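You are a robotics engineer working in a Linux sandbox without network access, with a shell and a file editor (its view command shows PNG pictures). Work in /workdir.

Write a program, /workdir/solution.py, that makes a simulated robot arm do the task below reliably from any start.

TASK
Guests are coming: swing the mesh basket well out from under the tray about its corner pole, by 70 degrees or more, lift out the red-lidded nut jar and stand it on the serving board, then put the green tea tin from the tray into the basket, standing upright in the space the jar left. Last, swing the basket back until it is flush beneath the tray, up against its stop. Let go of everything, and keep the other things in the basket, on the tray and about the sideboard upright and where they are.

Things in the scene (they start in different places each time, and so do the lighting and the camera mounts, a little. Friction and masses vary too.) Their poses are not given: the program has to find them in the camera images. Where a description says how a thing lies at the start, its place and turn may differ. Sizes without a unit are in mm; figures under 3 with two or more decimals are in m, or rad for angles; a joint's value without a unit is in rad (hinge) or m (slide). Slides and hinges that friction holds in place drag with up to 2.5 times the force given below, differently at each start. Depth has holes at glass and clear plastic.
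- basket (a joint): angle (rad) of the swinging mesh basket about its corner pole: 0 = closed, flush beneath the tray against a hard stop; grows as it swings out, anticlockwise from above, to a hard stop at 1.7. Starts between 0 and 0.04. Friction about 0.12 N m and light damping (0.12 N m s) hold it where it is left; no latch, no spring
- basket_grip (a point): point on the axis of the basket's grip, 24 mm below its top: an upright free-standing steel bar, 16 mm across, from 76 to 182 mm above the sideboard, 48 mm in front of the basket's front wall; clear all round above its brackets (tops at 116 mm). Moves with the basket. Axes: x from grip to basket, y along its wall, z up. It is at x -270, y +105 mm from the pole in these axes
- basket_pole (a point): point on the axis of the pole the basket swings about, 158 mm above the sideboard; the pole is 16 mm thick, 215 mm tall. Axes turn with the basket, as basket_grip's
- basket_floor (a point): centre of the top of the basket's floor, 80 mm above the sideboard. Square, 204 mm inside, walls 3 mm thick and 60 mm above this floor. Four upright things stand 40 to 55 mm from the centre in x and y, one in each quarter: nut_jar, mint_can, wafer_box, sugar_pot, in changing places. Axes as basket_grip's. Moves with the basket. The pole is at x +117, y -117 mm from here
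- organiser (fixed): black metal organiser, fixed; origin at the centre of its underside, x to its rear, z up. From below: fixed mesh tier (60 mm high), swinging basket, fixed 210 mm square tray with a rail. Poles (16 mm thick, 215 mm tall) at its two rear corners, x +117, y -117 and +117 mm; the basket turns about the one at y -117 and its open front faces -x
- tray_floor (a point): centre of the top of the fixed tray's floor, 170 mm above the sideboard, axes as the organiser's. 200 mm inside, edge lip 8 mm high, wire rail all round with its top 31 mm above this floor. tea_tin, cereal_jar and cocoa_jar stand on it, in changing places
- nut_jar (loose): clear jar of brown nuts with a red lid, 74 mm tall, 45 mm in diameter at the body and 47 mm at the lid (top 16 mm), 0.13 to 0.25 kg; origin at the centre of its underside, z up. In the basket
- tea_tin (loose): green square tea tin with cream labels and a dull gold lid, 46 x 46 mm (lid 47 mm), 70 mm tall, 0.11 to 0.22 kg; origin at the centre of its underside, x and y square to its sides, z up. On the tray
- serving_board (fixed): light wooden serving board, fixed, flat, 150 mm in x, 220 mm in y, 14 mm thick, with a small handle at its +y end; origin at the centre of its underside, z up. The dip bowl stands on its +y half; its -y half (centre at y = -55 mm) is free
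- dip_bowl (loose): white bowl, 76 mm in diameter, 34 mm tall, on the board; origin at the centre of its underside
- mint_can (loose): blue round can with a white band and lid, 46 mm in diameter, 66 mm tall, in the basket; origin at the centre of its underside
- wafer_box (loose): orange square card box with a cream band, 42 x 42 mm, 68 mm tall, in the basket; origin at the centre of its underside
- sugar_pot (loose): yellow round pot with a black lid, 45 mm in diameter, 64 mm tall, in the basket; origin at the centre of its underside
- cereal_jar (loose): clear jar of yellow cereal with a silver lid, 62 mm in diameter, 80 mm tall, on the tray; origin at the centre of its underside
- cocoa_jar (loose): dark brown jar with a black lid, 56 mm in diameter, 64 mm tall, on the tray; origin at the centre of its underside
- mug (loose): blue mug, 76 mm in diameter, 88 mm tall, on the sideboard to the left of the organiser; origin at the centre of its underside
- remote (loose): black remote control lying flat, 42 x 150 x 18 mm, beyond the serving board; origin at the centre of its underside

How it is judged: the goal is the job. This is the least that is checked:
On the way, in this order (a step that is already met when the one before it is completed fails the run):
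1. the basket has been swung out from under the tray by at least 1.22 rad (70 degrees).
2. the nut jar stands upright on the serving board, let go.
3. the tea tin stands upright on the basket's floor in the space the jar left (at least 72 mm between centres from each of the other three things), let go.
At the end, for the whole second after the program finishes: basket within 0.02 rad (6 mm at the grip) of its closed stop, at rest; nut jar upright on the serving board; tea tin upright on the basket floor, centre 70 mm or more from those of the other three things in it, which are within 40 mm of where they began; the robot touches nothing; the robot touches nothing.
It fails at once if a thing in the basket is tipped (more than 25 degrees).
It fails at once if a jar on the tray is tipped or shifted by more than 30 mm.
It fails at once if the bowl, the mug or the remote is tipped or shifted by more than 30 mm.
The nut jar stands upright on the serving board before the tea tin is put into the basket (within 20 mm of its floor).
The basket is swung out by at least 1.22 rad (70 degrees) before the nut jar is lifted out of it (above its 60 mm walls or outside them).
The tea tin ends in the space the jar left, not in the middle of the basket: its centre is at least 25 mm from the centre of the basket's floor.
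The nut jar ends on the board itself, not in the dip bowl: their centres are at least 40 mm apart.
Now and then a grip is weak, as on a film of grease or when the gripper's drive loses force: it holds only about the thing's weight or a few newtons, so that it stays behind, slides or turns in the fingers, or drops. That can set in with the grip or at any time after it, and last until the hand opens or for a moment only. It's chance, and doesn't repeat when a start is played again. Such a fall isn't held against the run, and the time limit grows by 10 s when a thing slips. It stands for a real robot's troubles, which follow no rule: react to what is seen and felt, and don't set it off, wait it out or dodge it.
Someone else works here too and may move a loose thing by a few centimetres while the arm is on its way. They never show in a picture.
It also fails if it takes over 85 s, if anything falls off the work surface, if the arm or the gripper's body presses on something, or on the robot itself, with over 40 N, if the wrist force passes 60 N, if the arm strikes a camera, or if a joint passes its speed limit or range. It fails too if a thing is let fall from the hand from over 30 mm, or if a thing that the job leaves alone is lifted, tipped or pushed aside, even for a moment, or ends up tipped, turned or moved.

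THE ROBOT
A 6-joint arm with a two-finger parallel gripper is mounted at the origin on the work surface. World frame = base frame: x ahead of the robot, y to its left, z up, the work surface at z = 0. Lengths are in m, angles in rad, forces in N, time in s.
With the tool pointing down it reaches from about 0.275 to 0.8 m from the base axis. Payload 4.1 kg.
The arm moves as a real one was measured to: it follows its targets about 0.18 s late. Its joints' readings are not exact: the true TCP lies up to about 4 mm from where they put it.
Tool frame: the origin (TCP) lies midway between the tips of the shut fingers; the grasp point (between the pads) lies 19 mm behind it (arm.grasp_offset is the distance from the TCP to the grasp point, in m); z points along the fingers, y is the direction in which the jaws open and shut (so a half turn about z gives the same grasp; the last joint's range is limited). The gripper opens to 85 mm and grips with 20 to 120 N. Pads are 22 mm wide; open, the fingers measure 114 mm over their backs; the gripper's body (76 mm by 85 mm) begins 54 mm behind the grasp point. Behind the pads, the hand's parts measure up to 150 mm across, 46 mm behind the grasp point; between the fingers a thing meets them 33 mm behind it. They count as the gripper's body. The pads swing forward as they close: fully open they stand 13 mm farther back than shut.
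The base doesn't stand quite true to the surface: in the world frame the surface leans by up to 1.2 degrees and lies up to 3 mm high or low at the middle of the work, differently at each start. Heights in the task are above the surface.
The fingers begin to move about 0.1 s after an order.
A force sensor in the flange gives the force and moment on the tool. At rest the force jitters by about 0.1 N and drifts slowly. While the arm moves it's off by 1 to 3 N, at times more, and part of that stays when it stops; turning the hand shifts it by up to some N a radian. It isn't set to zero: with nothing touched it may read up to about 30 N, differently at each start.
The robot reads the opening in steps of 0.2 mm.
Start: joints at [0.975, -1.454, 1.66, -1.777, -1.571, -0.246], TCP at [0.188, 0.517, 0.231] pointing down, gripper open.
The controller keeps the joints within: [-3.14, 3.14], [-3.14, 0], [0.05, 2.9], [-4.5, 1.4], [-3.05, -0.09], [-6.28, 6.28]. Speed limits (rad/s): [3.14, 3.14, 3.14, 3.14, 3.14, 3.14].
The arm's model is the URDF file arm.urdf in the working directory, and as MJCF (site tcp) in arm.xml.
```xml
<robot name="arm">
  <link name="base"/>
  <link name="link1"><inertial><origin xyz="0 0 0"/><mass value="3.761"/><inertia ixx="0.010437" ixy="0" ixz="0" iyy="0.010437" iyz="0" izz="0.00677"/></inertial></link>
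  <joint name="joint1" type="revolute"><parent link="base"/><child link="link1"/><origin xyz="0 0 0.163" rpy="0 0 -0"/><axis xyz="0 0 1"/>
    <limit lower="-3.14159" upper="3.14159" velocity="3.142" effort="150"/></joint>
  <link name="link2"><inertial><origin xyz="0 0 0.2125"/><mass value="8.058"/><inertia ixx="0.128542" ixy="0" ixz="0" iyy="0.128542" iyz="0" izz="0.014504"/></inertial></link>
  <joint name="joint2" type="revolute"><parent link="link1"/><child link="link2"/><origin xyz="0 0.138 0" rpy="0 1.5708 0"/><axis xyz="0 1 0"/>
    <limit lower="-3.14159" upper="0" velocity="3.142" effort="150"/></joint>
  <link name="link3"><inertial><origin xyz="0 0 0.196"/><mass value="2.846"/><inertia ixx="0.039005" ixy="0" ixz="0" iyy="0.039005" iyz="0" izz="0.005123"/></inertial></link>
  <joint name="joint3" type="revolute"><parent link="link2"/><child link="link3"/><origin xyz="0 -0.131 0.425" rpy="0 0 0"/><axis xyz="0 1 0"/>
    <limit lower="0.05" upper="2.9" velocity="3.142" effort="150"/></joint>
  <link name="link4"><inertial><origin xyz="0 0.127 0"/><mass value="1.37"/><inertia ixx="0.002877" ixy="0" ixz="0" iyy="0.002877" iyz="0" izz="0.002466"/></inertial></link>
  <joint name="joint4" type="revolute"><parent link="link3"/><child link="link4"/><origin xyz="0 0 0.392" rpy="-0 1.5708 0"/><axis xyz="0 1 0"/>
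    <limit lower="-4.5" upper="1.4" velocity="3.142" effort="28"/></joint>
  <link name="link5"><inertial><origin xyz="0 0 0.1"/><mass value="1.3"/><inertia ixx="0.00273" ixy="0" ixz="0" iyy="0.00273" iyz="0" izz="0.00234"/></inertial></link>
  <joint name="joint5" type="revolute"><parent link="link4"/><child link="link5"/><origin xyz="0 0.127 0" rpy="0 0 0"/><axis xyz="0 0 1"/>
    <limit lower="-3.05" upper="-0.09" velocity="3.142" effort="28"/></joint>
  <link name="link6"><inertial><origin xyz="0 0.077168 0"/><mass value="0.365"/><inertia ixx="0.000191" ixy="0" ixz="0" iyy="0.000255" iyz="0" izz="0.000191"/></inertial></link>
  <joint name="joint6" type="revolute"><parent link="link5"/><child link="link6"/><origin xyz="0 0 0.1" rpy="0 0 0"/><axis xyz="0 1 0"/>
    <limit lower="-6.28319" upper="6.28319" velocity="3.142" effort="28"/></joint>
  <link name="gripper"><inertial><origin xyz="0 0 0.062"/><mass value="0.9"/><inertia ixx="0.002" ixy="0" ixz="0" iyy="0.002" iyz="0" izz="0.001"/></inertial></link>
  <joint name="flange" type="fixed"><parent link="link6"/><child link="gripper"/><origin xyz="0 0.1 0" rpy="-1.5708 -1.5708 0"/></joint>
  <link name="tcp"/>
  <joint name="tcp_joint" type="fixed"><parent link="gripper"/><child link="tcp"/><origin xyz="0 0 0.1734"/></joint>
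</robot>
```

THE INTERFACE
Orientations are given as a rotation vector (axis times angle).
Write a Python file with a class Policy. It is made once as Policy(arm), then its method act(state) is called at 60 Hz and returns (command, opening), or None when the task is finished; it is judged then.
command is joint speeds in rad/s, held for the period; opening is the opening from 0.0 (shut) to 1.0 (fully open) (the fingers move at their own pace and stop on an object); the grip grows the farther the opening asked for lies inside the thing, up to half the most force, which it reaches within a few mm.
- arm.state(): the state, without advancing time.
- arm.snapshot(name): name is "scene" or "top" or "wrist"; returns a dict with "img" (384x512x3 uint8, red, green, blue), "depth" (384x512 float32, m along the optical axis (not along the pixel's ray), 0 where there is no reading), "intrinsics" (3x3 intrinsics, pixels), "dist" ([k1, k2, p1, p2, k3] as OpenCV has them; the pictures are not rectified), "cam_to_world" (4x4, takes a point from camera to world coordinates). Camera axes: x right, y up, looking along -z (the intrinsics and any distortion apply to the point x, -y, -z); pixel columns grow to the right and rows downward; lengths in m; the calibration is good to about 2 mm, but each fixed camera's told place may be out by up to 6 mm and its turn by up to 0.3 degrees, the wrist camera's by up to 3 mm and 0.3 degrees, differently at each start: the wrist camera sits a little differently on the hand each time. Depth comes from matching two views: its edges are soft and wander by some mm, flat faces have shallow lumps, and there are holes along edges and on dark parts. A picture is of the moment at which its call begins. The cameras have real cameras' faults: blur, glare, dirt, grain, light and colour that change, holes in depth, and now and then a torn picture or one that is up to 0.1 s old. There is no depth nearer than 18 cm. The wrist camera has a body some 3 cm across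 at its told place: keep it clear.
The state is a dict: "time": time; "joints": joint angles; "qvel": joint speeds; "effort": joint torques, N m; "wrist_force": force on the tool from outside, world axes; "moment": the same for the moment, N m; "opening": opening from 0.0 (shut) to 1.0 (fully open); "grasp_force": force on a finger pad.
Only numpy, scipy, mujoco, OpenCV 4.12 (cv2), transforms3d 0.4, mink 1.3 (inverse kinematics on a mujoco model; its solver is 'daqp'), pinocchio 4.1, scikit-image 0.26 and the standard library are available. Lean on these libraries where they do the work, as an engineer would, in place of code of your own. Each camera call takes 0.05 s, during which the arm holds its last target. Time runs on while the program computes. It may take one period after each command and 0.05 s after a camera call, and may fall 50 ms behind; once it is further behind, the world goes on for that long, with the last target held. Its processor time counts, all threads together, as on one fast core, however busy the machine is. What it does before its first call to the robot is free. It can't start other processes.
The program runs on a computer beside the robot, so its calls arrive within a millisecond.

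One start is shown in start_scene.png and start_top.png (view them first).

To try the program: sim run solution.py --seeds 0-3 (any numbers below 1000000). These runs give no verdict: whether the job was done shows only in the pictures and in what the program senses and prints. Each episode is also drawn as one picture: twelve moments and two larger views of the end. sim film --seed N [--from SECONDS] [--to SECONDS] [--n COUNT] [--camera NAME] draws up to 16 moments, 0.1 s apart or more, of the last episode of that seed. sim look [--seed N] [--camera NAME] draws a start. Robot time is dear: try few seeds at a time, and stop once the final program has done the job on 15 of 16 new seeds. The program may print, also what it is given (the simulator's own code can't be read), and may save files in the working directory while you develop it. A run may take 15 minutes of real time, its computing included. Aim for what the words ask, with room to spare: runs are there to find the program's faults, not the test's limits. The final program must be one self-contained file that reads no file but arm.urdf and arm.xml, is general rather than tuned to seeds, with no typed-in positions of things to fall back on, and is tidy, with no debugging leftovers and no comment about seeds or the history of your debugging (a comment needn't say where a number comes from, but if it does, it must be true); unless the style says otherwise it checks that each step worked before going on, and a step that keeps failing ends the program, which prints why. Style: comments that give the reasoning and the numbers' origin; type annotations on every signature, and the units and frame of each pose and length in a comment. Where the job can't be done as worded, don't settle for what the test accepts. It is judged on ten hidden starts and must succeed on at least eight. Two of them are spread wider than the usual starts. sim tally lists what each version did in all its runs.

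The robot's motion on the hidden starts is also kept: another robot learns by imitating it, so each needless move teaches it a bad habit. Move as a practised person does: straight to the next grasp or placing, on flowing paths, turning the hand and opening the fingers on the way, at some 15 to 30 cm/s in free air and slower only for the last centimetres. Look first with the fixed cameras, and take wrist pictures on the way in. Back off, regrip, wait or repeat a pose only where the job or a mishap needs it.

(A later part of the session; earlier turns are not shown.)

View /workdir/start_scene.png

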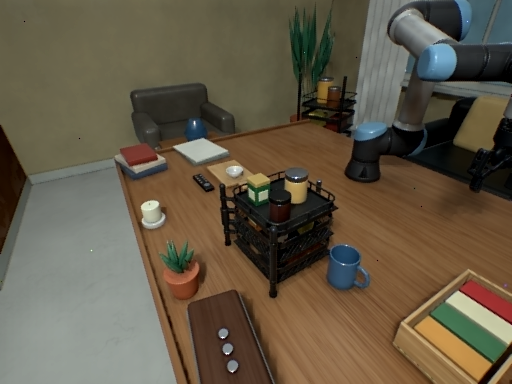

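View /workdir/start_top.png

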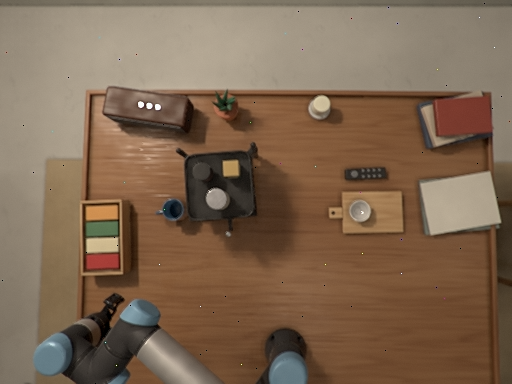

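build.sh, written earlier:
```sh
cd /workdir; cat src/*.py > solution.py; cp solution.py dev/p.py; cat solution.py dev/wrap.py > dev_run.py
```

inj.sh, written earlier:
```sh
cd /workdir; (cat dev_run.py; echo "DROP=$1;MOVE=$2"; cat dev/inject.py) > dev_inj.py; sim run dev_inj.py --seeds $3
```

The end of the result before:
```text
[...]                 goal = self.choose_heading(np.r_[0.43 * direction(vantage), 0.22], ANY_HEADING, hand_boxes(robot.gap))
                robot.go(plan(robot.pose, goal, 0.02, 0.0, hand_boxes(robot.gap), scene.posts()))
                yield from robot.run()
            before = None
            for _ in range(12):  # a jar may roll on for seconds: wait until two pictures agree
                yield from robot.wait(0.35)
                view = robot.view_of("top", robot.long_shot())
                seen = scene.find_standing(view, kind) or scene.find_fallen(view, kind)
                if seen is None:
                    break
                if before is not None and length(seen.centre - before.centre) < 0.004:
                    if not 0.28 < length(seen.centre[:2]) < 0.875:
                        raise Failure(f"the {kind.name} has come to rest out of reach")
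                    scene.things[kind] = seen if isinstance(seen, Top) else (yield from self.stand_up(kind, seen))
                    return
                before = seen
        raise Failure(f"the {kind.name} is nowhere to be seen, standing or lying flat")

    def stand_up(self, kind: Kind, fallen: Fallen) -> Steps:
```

```bash
cd /workdir; PYTHONPATH=dev python - <<'E'
from sub import *
between('src/b_see.py','    # The square leaves four turns open','    def misfit(','''    # The square leaves four turns open; only one has poles at two corners and the grip opposite.
    corners = np.array([POLE_IN_ORGANISER, POLE_IN_ORGANISER * [1, -1]])
    options = []
    for yaw in np.radians(degrees) + np.pi / 2 * np.arange(4):
        grip = find_bar(view, centre + turn(yaw) @ (POLE_IN_ORGANISER + GRIP_FROM_POLE), GRIP_TOP - 0.005, 0.03)
        poles = [find_bar(view, centre + turn(yaw) @ corner, POLE_TOP, 0.018) for corner in corners]
        options.append((sum(bar is not None for bar in (grip, *poles)), yaw, grip, poles))
    found, yaw, grip, poles = max(options, key=lambda option: option[0])
    if found < 2:
        raise Failure("the basket's grip and the organiser's poles are not in the top picture")

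''')
sub('src/b_see.py',
('''        errors = [model.centre - centre, model.on_basket(GRIP_FROM_POLE, guess[3]) - grip[:2],
                  [TRAY_HALF * (guess[2] - yaw)]]
''','''        errors = [model.centre - centre, [TRAY_HALF * (guess[2] - yaw)]]
        if grip is not None:  # else the angle stays in the middle of its range at the start
            errors.append(model.on_basket(GRIP_FROM_POLE, guess[3]) - grip[:2])
'''))
sub('src/bb_things.py',
('''    def see_basket(self, view: View) -> None:
        """Find the nut jar and its three neighbours in the open basket, one to each quarter."""
        tops = find_tops(view, self.over_basket(view.points, 0.094) & (view.height > 0.125) & (view.height < 0.17))
''','''    def basket_tops(self, view: View) -> list[Top]:
        return find_tops(view, self.over_basket(view.points, 0.094) & (view.height > 0.125) & (view.height < 0.17))

    def from_basket_centre(self, places: Array) -> Array:
        """`places` (n x 3) as (x, y) from the centre of the basket's floor, in basket axes."""
        return (places - self.in_basket(np.zeros(2)))[:, :2] @ turn(self.organiser.yaw + self.angle)

    def see_basket(self, view: View) -> None:
        """Find the nut jar and its three neighbours in the open basket, one to each quarter."""
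        tops = self.basket_tops(view)
'''),
('''        local = (places - self.in_basket(np.zeros(2)))[:, :2] @ turn(self.organiser.yaw + self.angle)
        self.basket_things, self.space = list(np.delete(local, jar, axis=0)), self.QUARTERS[jar]
''','''        self.basket_things, self.space = np.delete(self.from_basket_centre(places), jar, axis=0), self.QUARTERS[jar]
'''),
("self.basket_things: list[Array] = []  # (x, y)","self.basket_things = np.zeros((0, 2))  # each (x, y)"),
("# the nut jar's quarter, likewise","# where the tin is to stand, in the nut jar's quarter, likewise"),
('''    def destination(''','''    def see_space(self, view: View) -> None:
        """With the jar out, look at its neighbours again, and shift the tin's place if one has come close."""
        tops = self.basket_tops(view)
        if len(tops) == 3:
            self.basket_things = self.from_basket_centre(np.array([top.centre for top in tops]))
        steps = (0.048, 0.053, 0.058)  # m from the centre; any farther and the fingers would meet the walls
        spaces = np.sign(self.space) * np.array([[x, y] for x in steps for y in steps])
        room = np.linalg.norm(spaces[:, None] - self.basket_things, axis=2).min(axis=1)
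        self.space = spaces[np.argmax(np.minimum(room, 0.082))]  # 72 mm are asked for; the first that has 10 more

    def destination('''))
sub('src/d_job.py',
('''        self.scene.see_tray((yield from self.robot.look("top")))  # someone may have moved the tin since
''','''        view = yield from self.robot.look("top")  # the arm is out of the way, and someone may have moved things
        self.scene.see_tray(view)
        self.scene.see_space(view)
'''),
('''
    def __init__(self, arm: Any) -> None:
        self.robot = Robot(arm)
''','''
    scene: Scene
    open_angle: float  # rad

    def __init__(self, arm: Any) -> None:
        self.robot = Robot(arm)
'''),
('''        shot = robot.long_shot()
        robot.adopt(fit_table(robot.view_of("top", shot)))
        self.scene = Scene(robot.view_of("top", shot))
''','''        self.scene = self.survey()
'''),
('''    def lay_out(''','''    def survey(self) -> Scene:
        """Find the sideboard and all that is on it with the top camera, before the arm moves."""
        robot, tries_left = self.robot, 3
        while True:
            shot = robot.long_shot()
            try:
                robot.adopt(fit_table(make_view(shot, robot.rays_of("top", shot), np.eye(4))))
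                return Scene(robot.view_of("top", shot))
            except Failure:
                tries_left -= 1
                if not tries_left:
                    raise

    def lay_out('''),
("against > 6.0","against > 8.0"),
('''        if grip is None or scene.organiser.angle_of(grip.centre) > scene.angle + 0.018:
''','''        # Against the felt stop the wrist camera's own 3 mm error counts; against its first sight of the grip, not.
        if grip is None or scene.organiser.angle_of(grip.centre) > min(scene.angle + 0.018, scene.first_angle + 0.012):
'''),
("the basket did not stay at its stop","the basket is not seen at its stop"),
)
sub('src/c_move.py',('''    def view_of(self, camera: str, shot: dict) -> View:
        if camera not in self.rays:
            self.rays[camera] = pixel_rays(shot)
        return make_view(shot, self.rays[camera], self''','''    def rays_of(self, camera: str, shot: dict) -> Array:
        if camera not in self.rays:
            self.rays[camera] = pixel_rays(shot)
        return self.rays[camera]

    def view_of(self, camera: str, shot: dict) -> View:
        return make_view(shot, self.rays_of(camera, shot), self'''))
E
export LC_ALL=C; bash build.sh; cat > dev/t6.py <<'E'
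# survey on every single saved frame (noisier than the median that the program uses)
import glob,pickle
from p import *
np.set_printoptions(precision=3,suppress=True,linewidth=170)
seen=set();rays=None
for f in sorted(glob.glob('data/run_*')):
    L,S=pickle.load(open(f,'rb'));T=[x[3] for x in S if x[0]=='top']
    k=T[0]['cam_to_world'].tobytes()
    if k in seen: continue
    seen.add(k)
    if rays is None: rays=pixel_rays(T[0])
    out=[]
    for s in [merge_shots(T[:3])]+T[:3]:
        tb=fit_table(make_view(s,rays,np.eye(4)))
        try:
            sc=Scene(make_view(s,rays,tb));out.append(np.r_[sc.organiser.pole,sc.organiser.yaw,sc.angle,sc.board.centre,sc.board.yaw,sc.things[TEA_TIN].centre[:2],len(sc.tray_jars)])
        except Failure as e: print('FAIL',e)
    out=np.array(out);msg=''
    if len(T)>3 and len(L)>1000:
        sc.angle=1.58;v=make_view(T[3],rays,tb);msg=np.array(sorted([likeness(t,NUT_JAR,.08) for t in sc.basket_tops(v)]))
    print(f[-14:],out[0],'spread',np.ptp(out,axis=0).max().round(3),msg)
E
python dev/t6.py; rm data/run_8[3-8]* data/start*; sim run dev_run.py --seeds 24,25,30,31 2>&1 || sim run dev_run.py --seeds 24-25
```

```text
7548419877.pkl [ 0.714  0.076 -0.162  0.047  0.368 -0.348 -0.105  0.667  0.247  2.   ] spread 0.013 [-0.281 -0.246 -0.028  0.565]
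7917806804.pkl [ 0.639  0.127  0.029 -0.004  0.491 -0.226 -0.175  0.471  0.244  2.   ] spread 0.07 [-0.319 -0.302 -0.064  0.574]
7920198075.pkl [ 0.713  0.119 -0.134  0.034  0.521 -0.331 -0.035  0.648  0.197  2.   ] spread 0.013 [-0.377 -0.264 -0.052  0.533]
7923148626.pkl [ 0.709 -0.008 -0.13   0.027  0.455 -0.337 -0.105  0.657  0.163  2.   ] spread 0.009 [-0.289 -0.27  -0.023  0.552]
7938474107.pkl [ 0.675  0.132  0.135  0.013  0.358 -0.305  0.035  0.499  0.229  2.   ] spread 0.011 [-0.32  -0.254 -0.067  0.542]
8346578555.pkl [ 0.718 -0.002 -0.072  0.007  0.561 -0.232 -0.105  0.651  0.074  2.   ] spread 0.008 [-0.295 -0.24  -0.023  0.612]
8347577605.pkl [ 0.679  0.113 -0.07   0.003  0.437 -0.318 -0.035  0.611  0.196  2.   ] spread 0.008 [-0.321 -0.208 -0.138  0.576]
8353675708.pkl [ 0.676  0.009 -0.035  0.035  0.475 -0.238 -0.105  0.523  0.16   2.   ] spread 0.015 [-0.218 -0.181  0.014  0.588]
8369759062.pkl [ 0.702  0.06   0.081  0.034  0.368 -0.29  -0.244  0.624  0.125  2.   ] spread 0.019 [-0.275 -0.221 -0.02   0.619]
8530797488.pkl [ 0.733  0.063 -0.107  0.02   0.354 -0.287  0.105  0.666  0.15   2.   ] spread 0.011 
8532312802.pkl [ 0.731  0.074  0.077  0.032  0.497 -0.321 -0.105  0.574  0.172  2.   ] spread 0.07 
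9064167863.pkl [ 0.733  0.04  -0.07   0.006  0.391 -0.256  0.244  0.662  0.206  2.   ] spread 0.009 []
9215836756.pkl [ 0.676 -0.022 -0.137 -0.001  0.415 -0.287 -0.105  0.541  0.108  2.   ] spread 0.07 [-0.311 -0.287 -0.108  0.408]
9264317823.pkl [ 0.618  0.134 -0.001  0.026  0.586 -0.28  -0.105  0.544  0.205  2.   ] spread 0.009 [-0.235 -0.193 -0.036  0.637]
9264960124.pkl [ 0.693 -0.028 -0.116  0.024  0.561 -0.337 -0.035  0.547  0.098  2.   ] spread 0.016 [-0.253 -0.228  0.009  0.623]
9266705006.pkl [ 0.725  0.011  0.039  0.017  0.512 -0.267  0.244  0.646  0.169  2.   ] spread 0.015 [-0.245 -0.215 -0.004  0.599]
9268234049.pkl [ 0.7    0.131 -0.125  0.031  0.435 -0.335 -0.105  0.551  0.265  2.   ] spread 0.009 [-0.248 -0.207  0.018  0.603]
9281635795.pkl [ 0.626  0.101 -0.033 -0.005  0.442 -0.253  0.244  0.556  0.172  2.   ] spread 0.011 
9290326866.pkl [ 0.66   0.11   0.007  0.022  0.538 -0.273  0.175  0.585  0.179  2.   ] spread 0.009 []
9292610918.pkl [ 0.674  0.089 -0.052  0.037  0.442 -0.262  0.035  0.531  0.214  2.   ] spread 0.005 [-0.276 -0.209  0.007  0.631]
9292983461.pkl [ 0.721  0.113  0.064  0.032  0.505 -0.292 -0.105  0.636  0.27   2.   ] spread 0.011 [-0.275 -0.188 -0.047  0.579]
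seed 24: ran (26.52 s, 0.11 s of it while the program computed)
  peaks (forces smoothed over 0.04 s; joint_speed as a share of its limit): {'wrist_N': 16.93, 'joint_speed': 0.54}
  printed:
    Done after 25.2 s.
    LOG /workdir/data/run_9434902001.pkl
    bas:[0, -7, 1] bas:[0, -1, 0] |swung False 1.578 (first 0.022)| rel z145.5 h225/12mm nut:[4, -4, 1] nut:[0, 2, 0] h235/33mm f173 f173 rel z54.3 h287/16mm tea:[6, 1, 2] tea:[0, 0, 0] h310/11mm f176 f176 rel z114.0 bas:[2, -1, 3] bas:[0, -1, 0] |swung True -0.006 (first 0.022)| rel z144.3 bas:[-1, -2, -42]
seed 25: ran (25.72 s, 0.12 s of it while the program computed)
  peaks (forces smoothed over 0.04 s; joint_speed as a share of its limit): {'wrist_N': 19.84, 'joint_speed': 0.55}
  printed:
    Done after 24.4 s.
    LOG /workdir/data/run_9437685189.pkl
    bas:[3, -1, 12] bas:[0, 0, 0] |swung False 1.580 (first -0.005)| rel z144.1 h220/16mm nut:[4, 2, 1]! nut:[3, 4, 1] h220/28mm f175 f174 rel z51.8 h278/14mm tea:[2, 5, 2] tea:[0, 0, 0] h270/8mm f176 f176 rel z114.5 bas:[4, 1, 1] bas:[0, 0, 0] |swung True -0.009 (first -0.005)| rel z144.5 bas:[-1, -1, -42]
seed 30: ran (25.55 s, 0.12 s of it while the program computed)
  peaks (forces smoothed over 0.04 s; joint_speed as a share of its limit): {'wrist_N': 16.85, 'joint_speed': 0.5}
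  printed:
    Done after 24.2 s.
    LOG /workdir/data/run_9435795587.pkl
    bas:[3, 5, 5] bas:[0, -1, 0] |swung False 1.574 (first 0.036)| rel z144.8 h305/12mm nut:[-1, -1, 2] nut:[0, 0, 0] h290/43mm f173 f173 rel z51.9 h291/14mm tea:[0, 0, 2] tea:[0, 0, 0] h310/11mm f176 f176 rel z114.9 bas:[-1, -1, 2] bas:[0, 0, 0] |swung True 0.007 (first 0.036)| rel z144.6 bas:[0, 0, -42]
seed 31: ran (26.62 s, 0.11 s of it while the program computed)
  peaks (forces smoothed over 0.04 s; joint_speed as a share of its limit): {'wrist_N': 17.7, 'joint_speed': 0.51}
  printed:
    Done after 25.3 s.
    LOG /workdir/data/run_9437594173.pkl
    bas:[-10, 3, -1] bas:[-1, -1, 0] |swung False 1.573 (first 0.021)| rel z145.2 h305/14mm nut:[2, -7, 1] nut:[0, 0, 0] h270/23mm f172 f172 rel z52.7 h244/7mm tea:[-1, -2, 0] tea:[0, 0, 0] h225/12mm f177 f177 rel z114.7 bas:[-5, -1, 2] bas:[0, -1, 0] |swung True 0.005 (first 0.021)| rel z144.5 bas:[1, 3, -42]
seed 24 drawn, picture: /workdir/pics/film_42_24.png
seed 25 drawn, picture: /workdir/pics/film_42_25.png
seed 30 drawn, picture: /workdir/pics/film_42_30.png
seed 31 drawn, picture: /workdir/pics/film_42_31.png
4 run
```

```bash
cd /workdir; (cat dev_run.py; echo 'DROP={"tea tin":1.25};MOVE={}'; cat dev/inject.py; cat <<'E'
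_c3=Job.carry
def _carry3(s,kind,goal,*a,**k):
    if kind.name in DROP: goal=np.r_[0.25,0.0,0.032,goal[3],0]
    yield from _c3(s,kind,goal,*a,**k)
Job.carry=_carry3
E
) > dev_inj2.py; sim run dev_inj2.py --seeds 32-33; bash inj.sh '{"nut jar":1.35}' '{}' 34-35
```

```text
seed 32: ran (25.2 s, 0.1 s of it while the program computed)
  peaks (forces smoothed over 0.04 s; joint_speed as a share of its limit): {'wrist_N': 10.98, 'joint_speed': 0.52}
  printed:
    17.2 s: the tea tin slipped out of the fingers; trying again.
    Stopped: the tea tin is nowhere to be seen, standing or lying flat.
    LOG /workdir/data/run_9470771982.pkl
    bas:[-2, -9, 0] bas:[0, 0, 0] |swung False 1.578 (first 0.024)| rel z145.7 h230/15mm nut:[4, 1, 2] nut:[0, 0, 0] h230/36mm f173 f173 rel z55.1 h162/7mm tea:[3, 3, 2] tea:[0, 0, 0] h229/11mm f177 rel z260.2 h205/360mm h205/32mm
seed 33: ran (21.35 s, 0.12 s of it while the program computed)
  peaks (forces smoothed over 0.04 s; joint_speed as a share of its limit): {'wrist_N': 11.64, 'joint_speed': 0.48}
  printed:
    9.5 s: the nut jar slipped out of the fingers; trying again.
    18.9 s: the tea tin slipped out of the fingers; trying again.
    Stopped: the tea tin has come to rest out of reach.
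    LOG /workdir/data/run_9479864975.pkl
    bas:[-3, 1, 2] bas:[0, -1, 0] |swung False 1.631 (first 0.018)| rel z144.8 h295/8mm nut:[6, -6, 1] nut:[0, 0, 0] h210/18mm rel z158.2 h305/13mm nut:[1, 0, 0] nut:[0, 0, 0] h210/18mm f173 f173 rel z51.6 h195/21mm tea:[2, 0, 1] tea:[0, 0, 0] h225/11mm f178 rel z200.2
seed 32 drawn, picture: /workdir/pics/film_44_32.png
seed 33 drawn, picture: /workdir/pics/film_44_33.png
2 run
seed 34: ran (26.8 s, 0.1 s of it while the program computed)
  peaks (forces smoothed over 0.04 s; joint_speed as a share of its limit): {'wrist_N': 17.28, 'joint_speed': 0.51}
  printed:
    10.4 s: the nut jar slipped out of the fingers; trying again.
    Done after 25.4 s.
    LOG /workdir/data/run_9515369814.pkl
    bas:[0, 8, 4] bas:[0, 0, 0] |swung False 1.575 (first 0.019)| rel z143.7 h235/15mm nut:[3, 0, 0] nut:[0, 0, 0] h239/33mm f173 rel z234.9 h289/5mm tea:[-1, 1, 1] tea:[0, 0, 0] h300/9mm f178 f178 rel z113.6 bas:[-1, 0, -1] bas:[0, 0, 0] |swung True -0.002 (first 0.019)| rel z144.3 bas:[0, 0, -42]
seed 35: stopped at 12.30 s: the force at the wrist passed 60 N (12.3 s, 0.11 s of it while the program computed)
  peaks (forces smoothed over 0.04 s; joint_speed as a share of its limit): {'wrist_N': 65.77, 'joint_speed': 0.56}
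  printed:
    10.1 s: the nut jar slipped out of the fingers; trying again.
seed 34 drawn, picture: /workdir/pics/film_46_34.png
seed 35 drawn, picture: /workdir/pics/film_46_35.png
2 run
```

View /workdir/pics/film_44_32.png

View /workdir/pics/film_44_33.png

View /workdir/pics/film_46_34.png

View /workdir/pics/film_46_35.png

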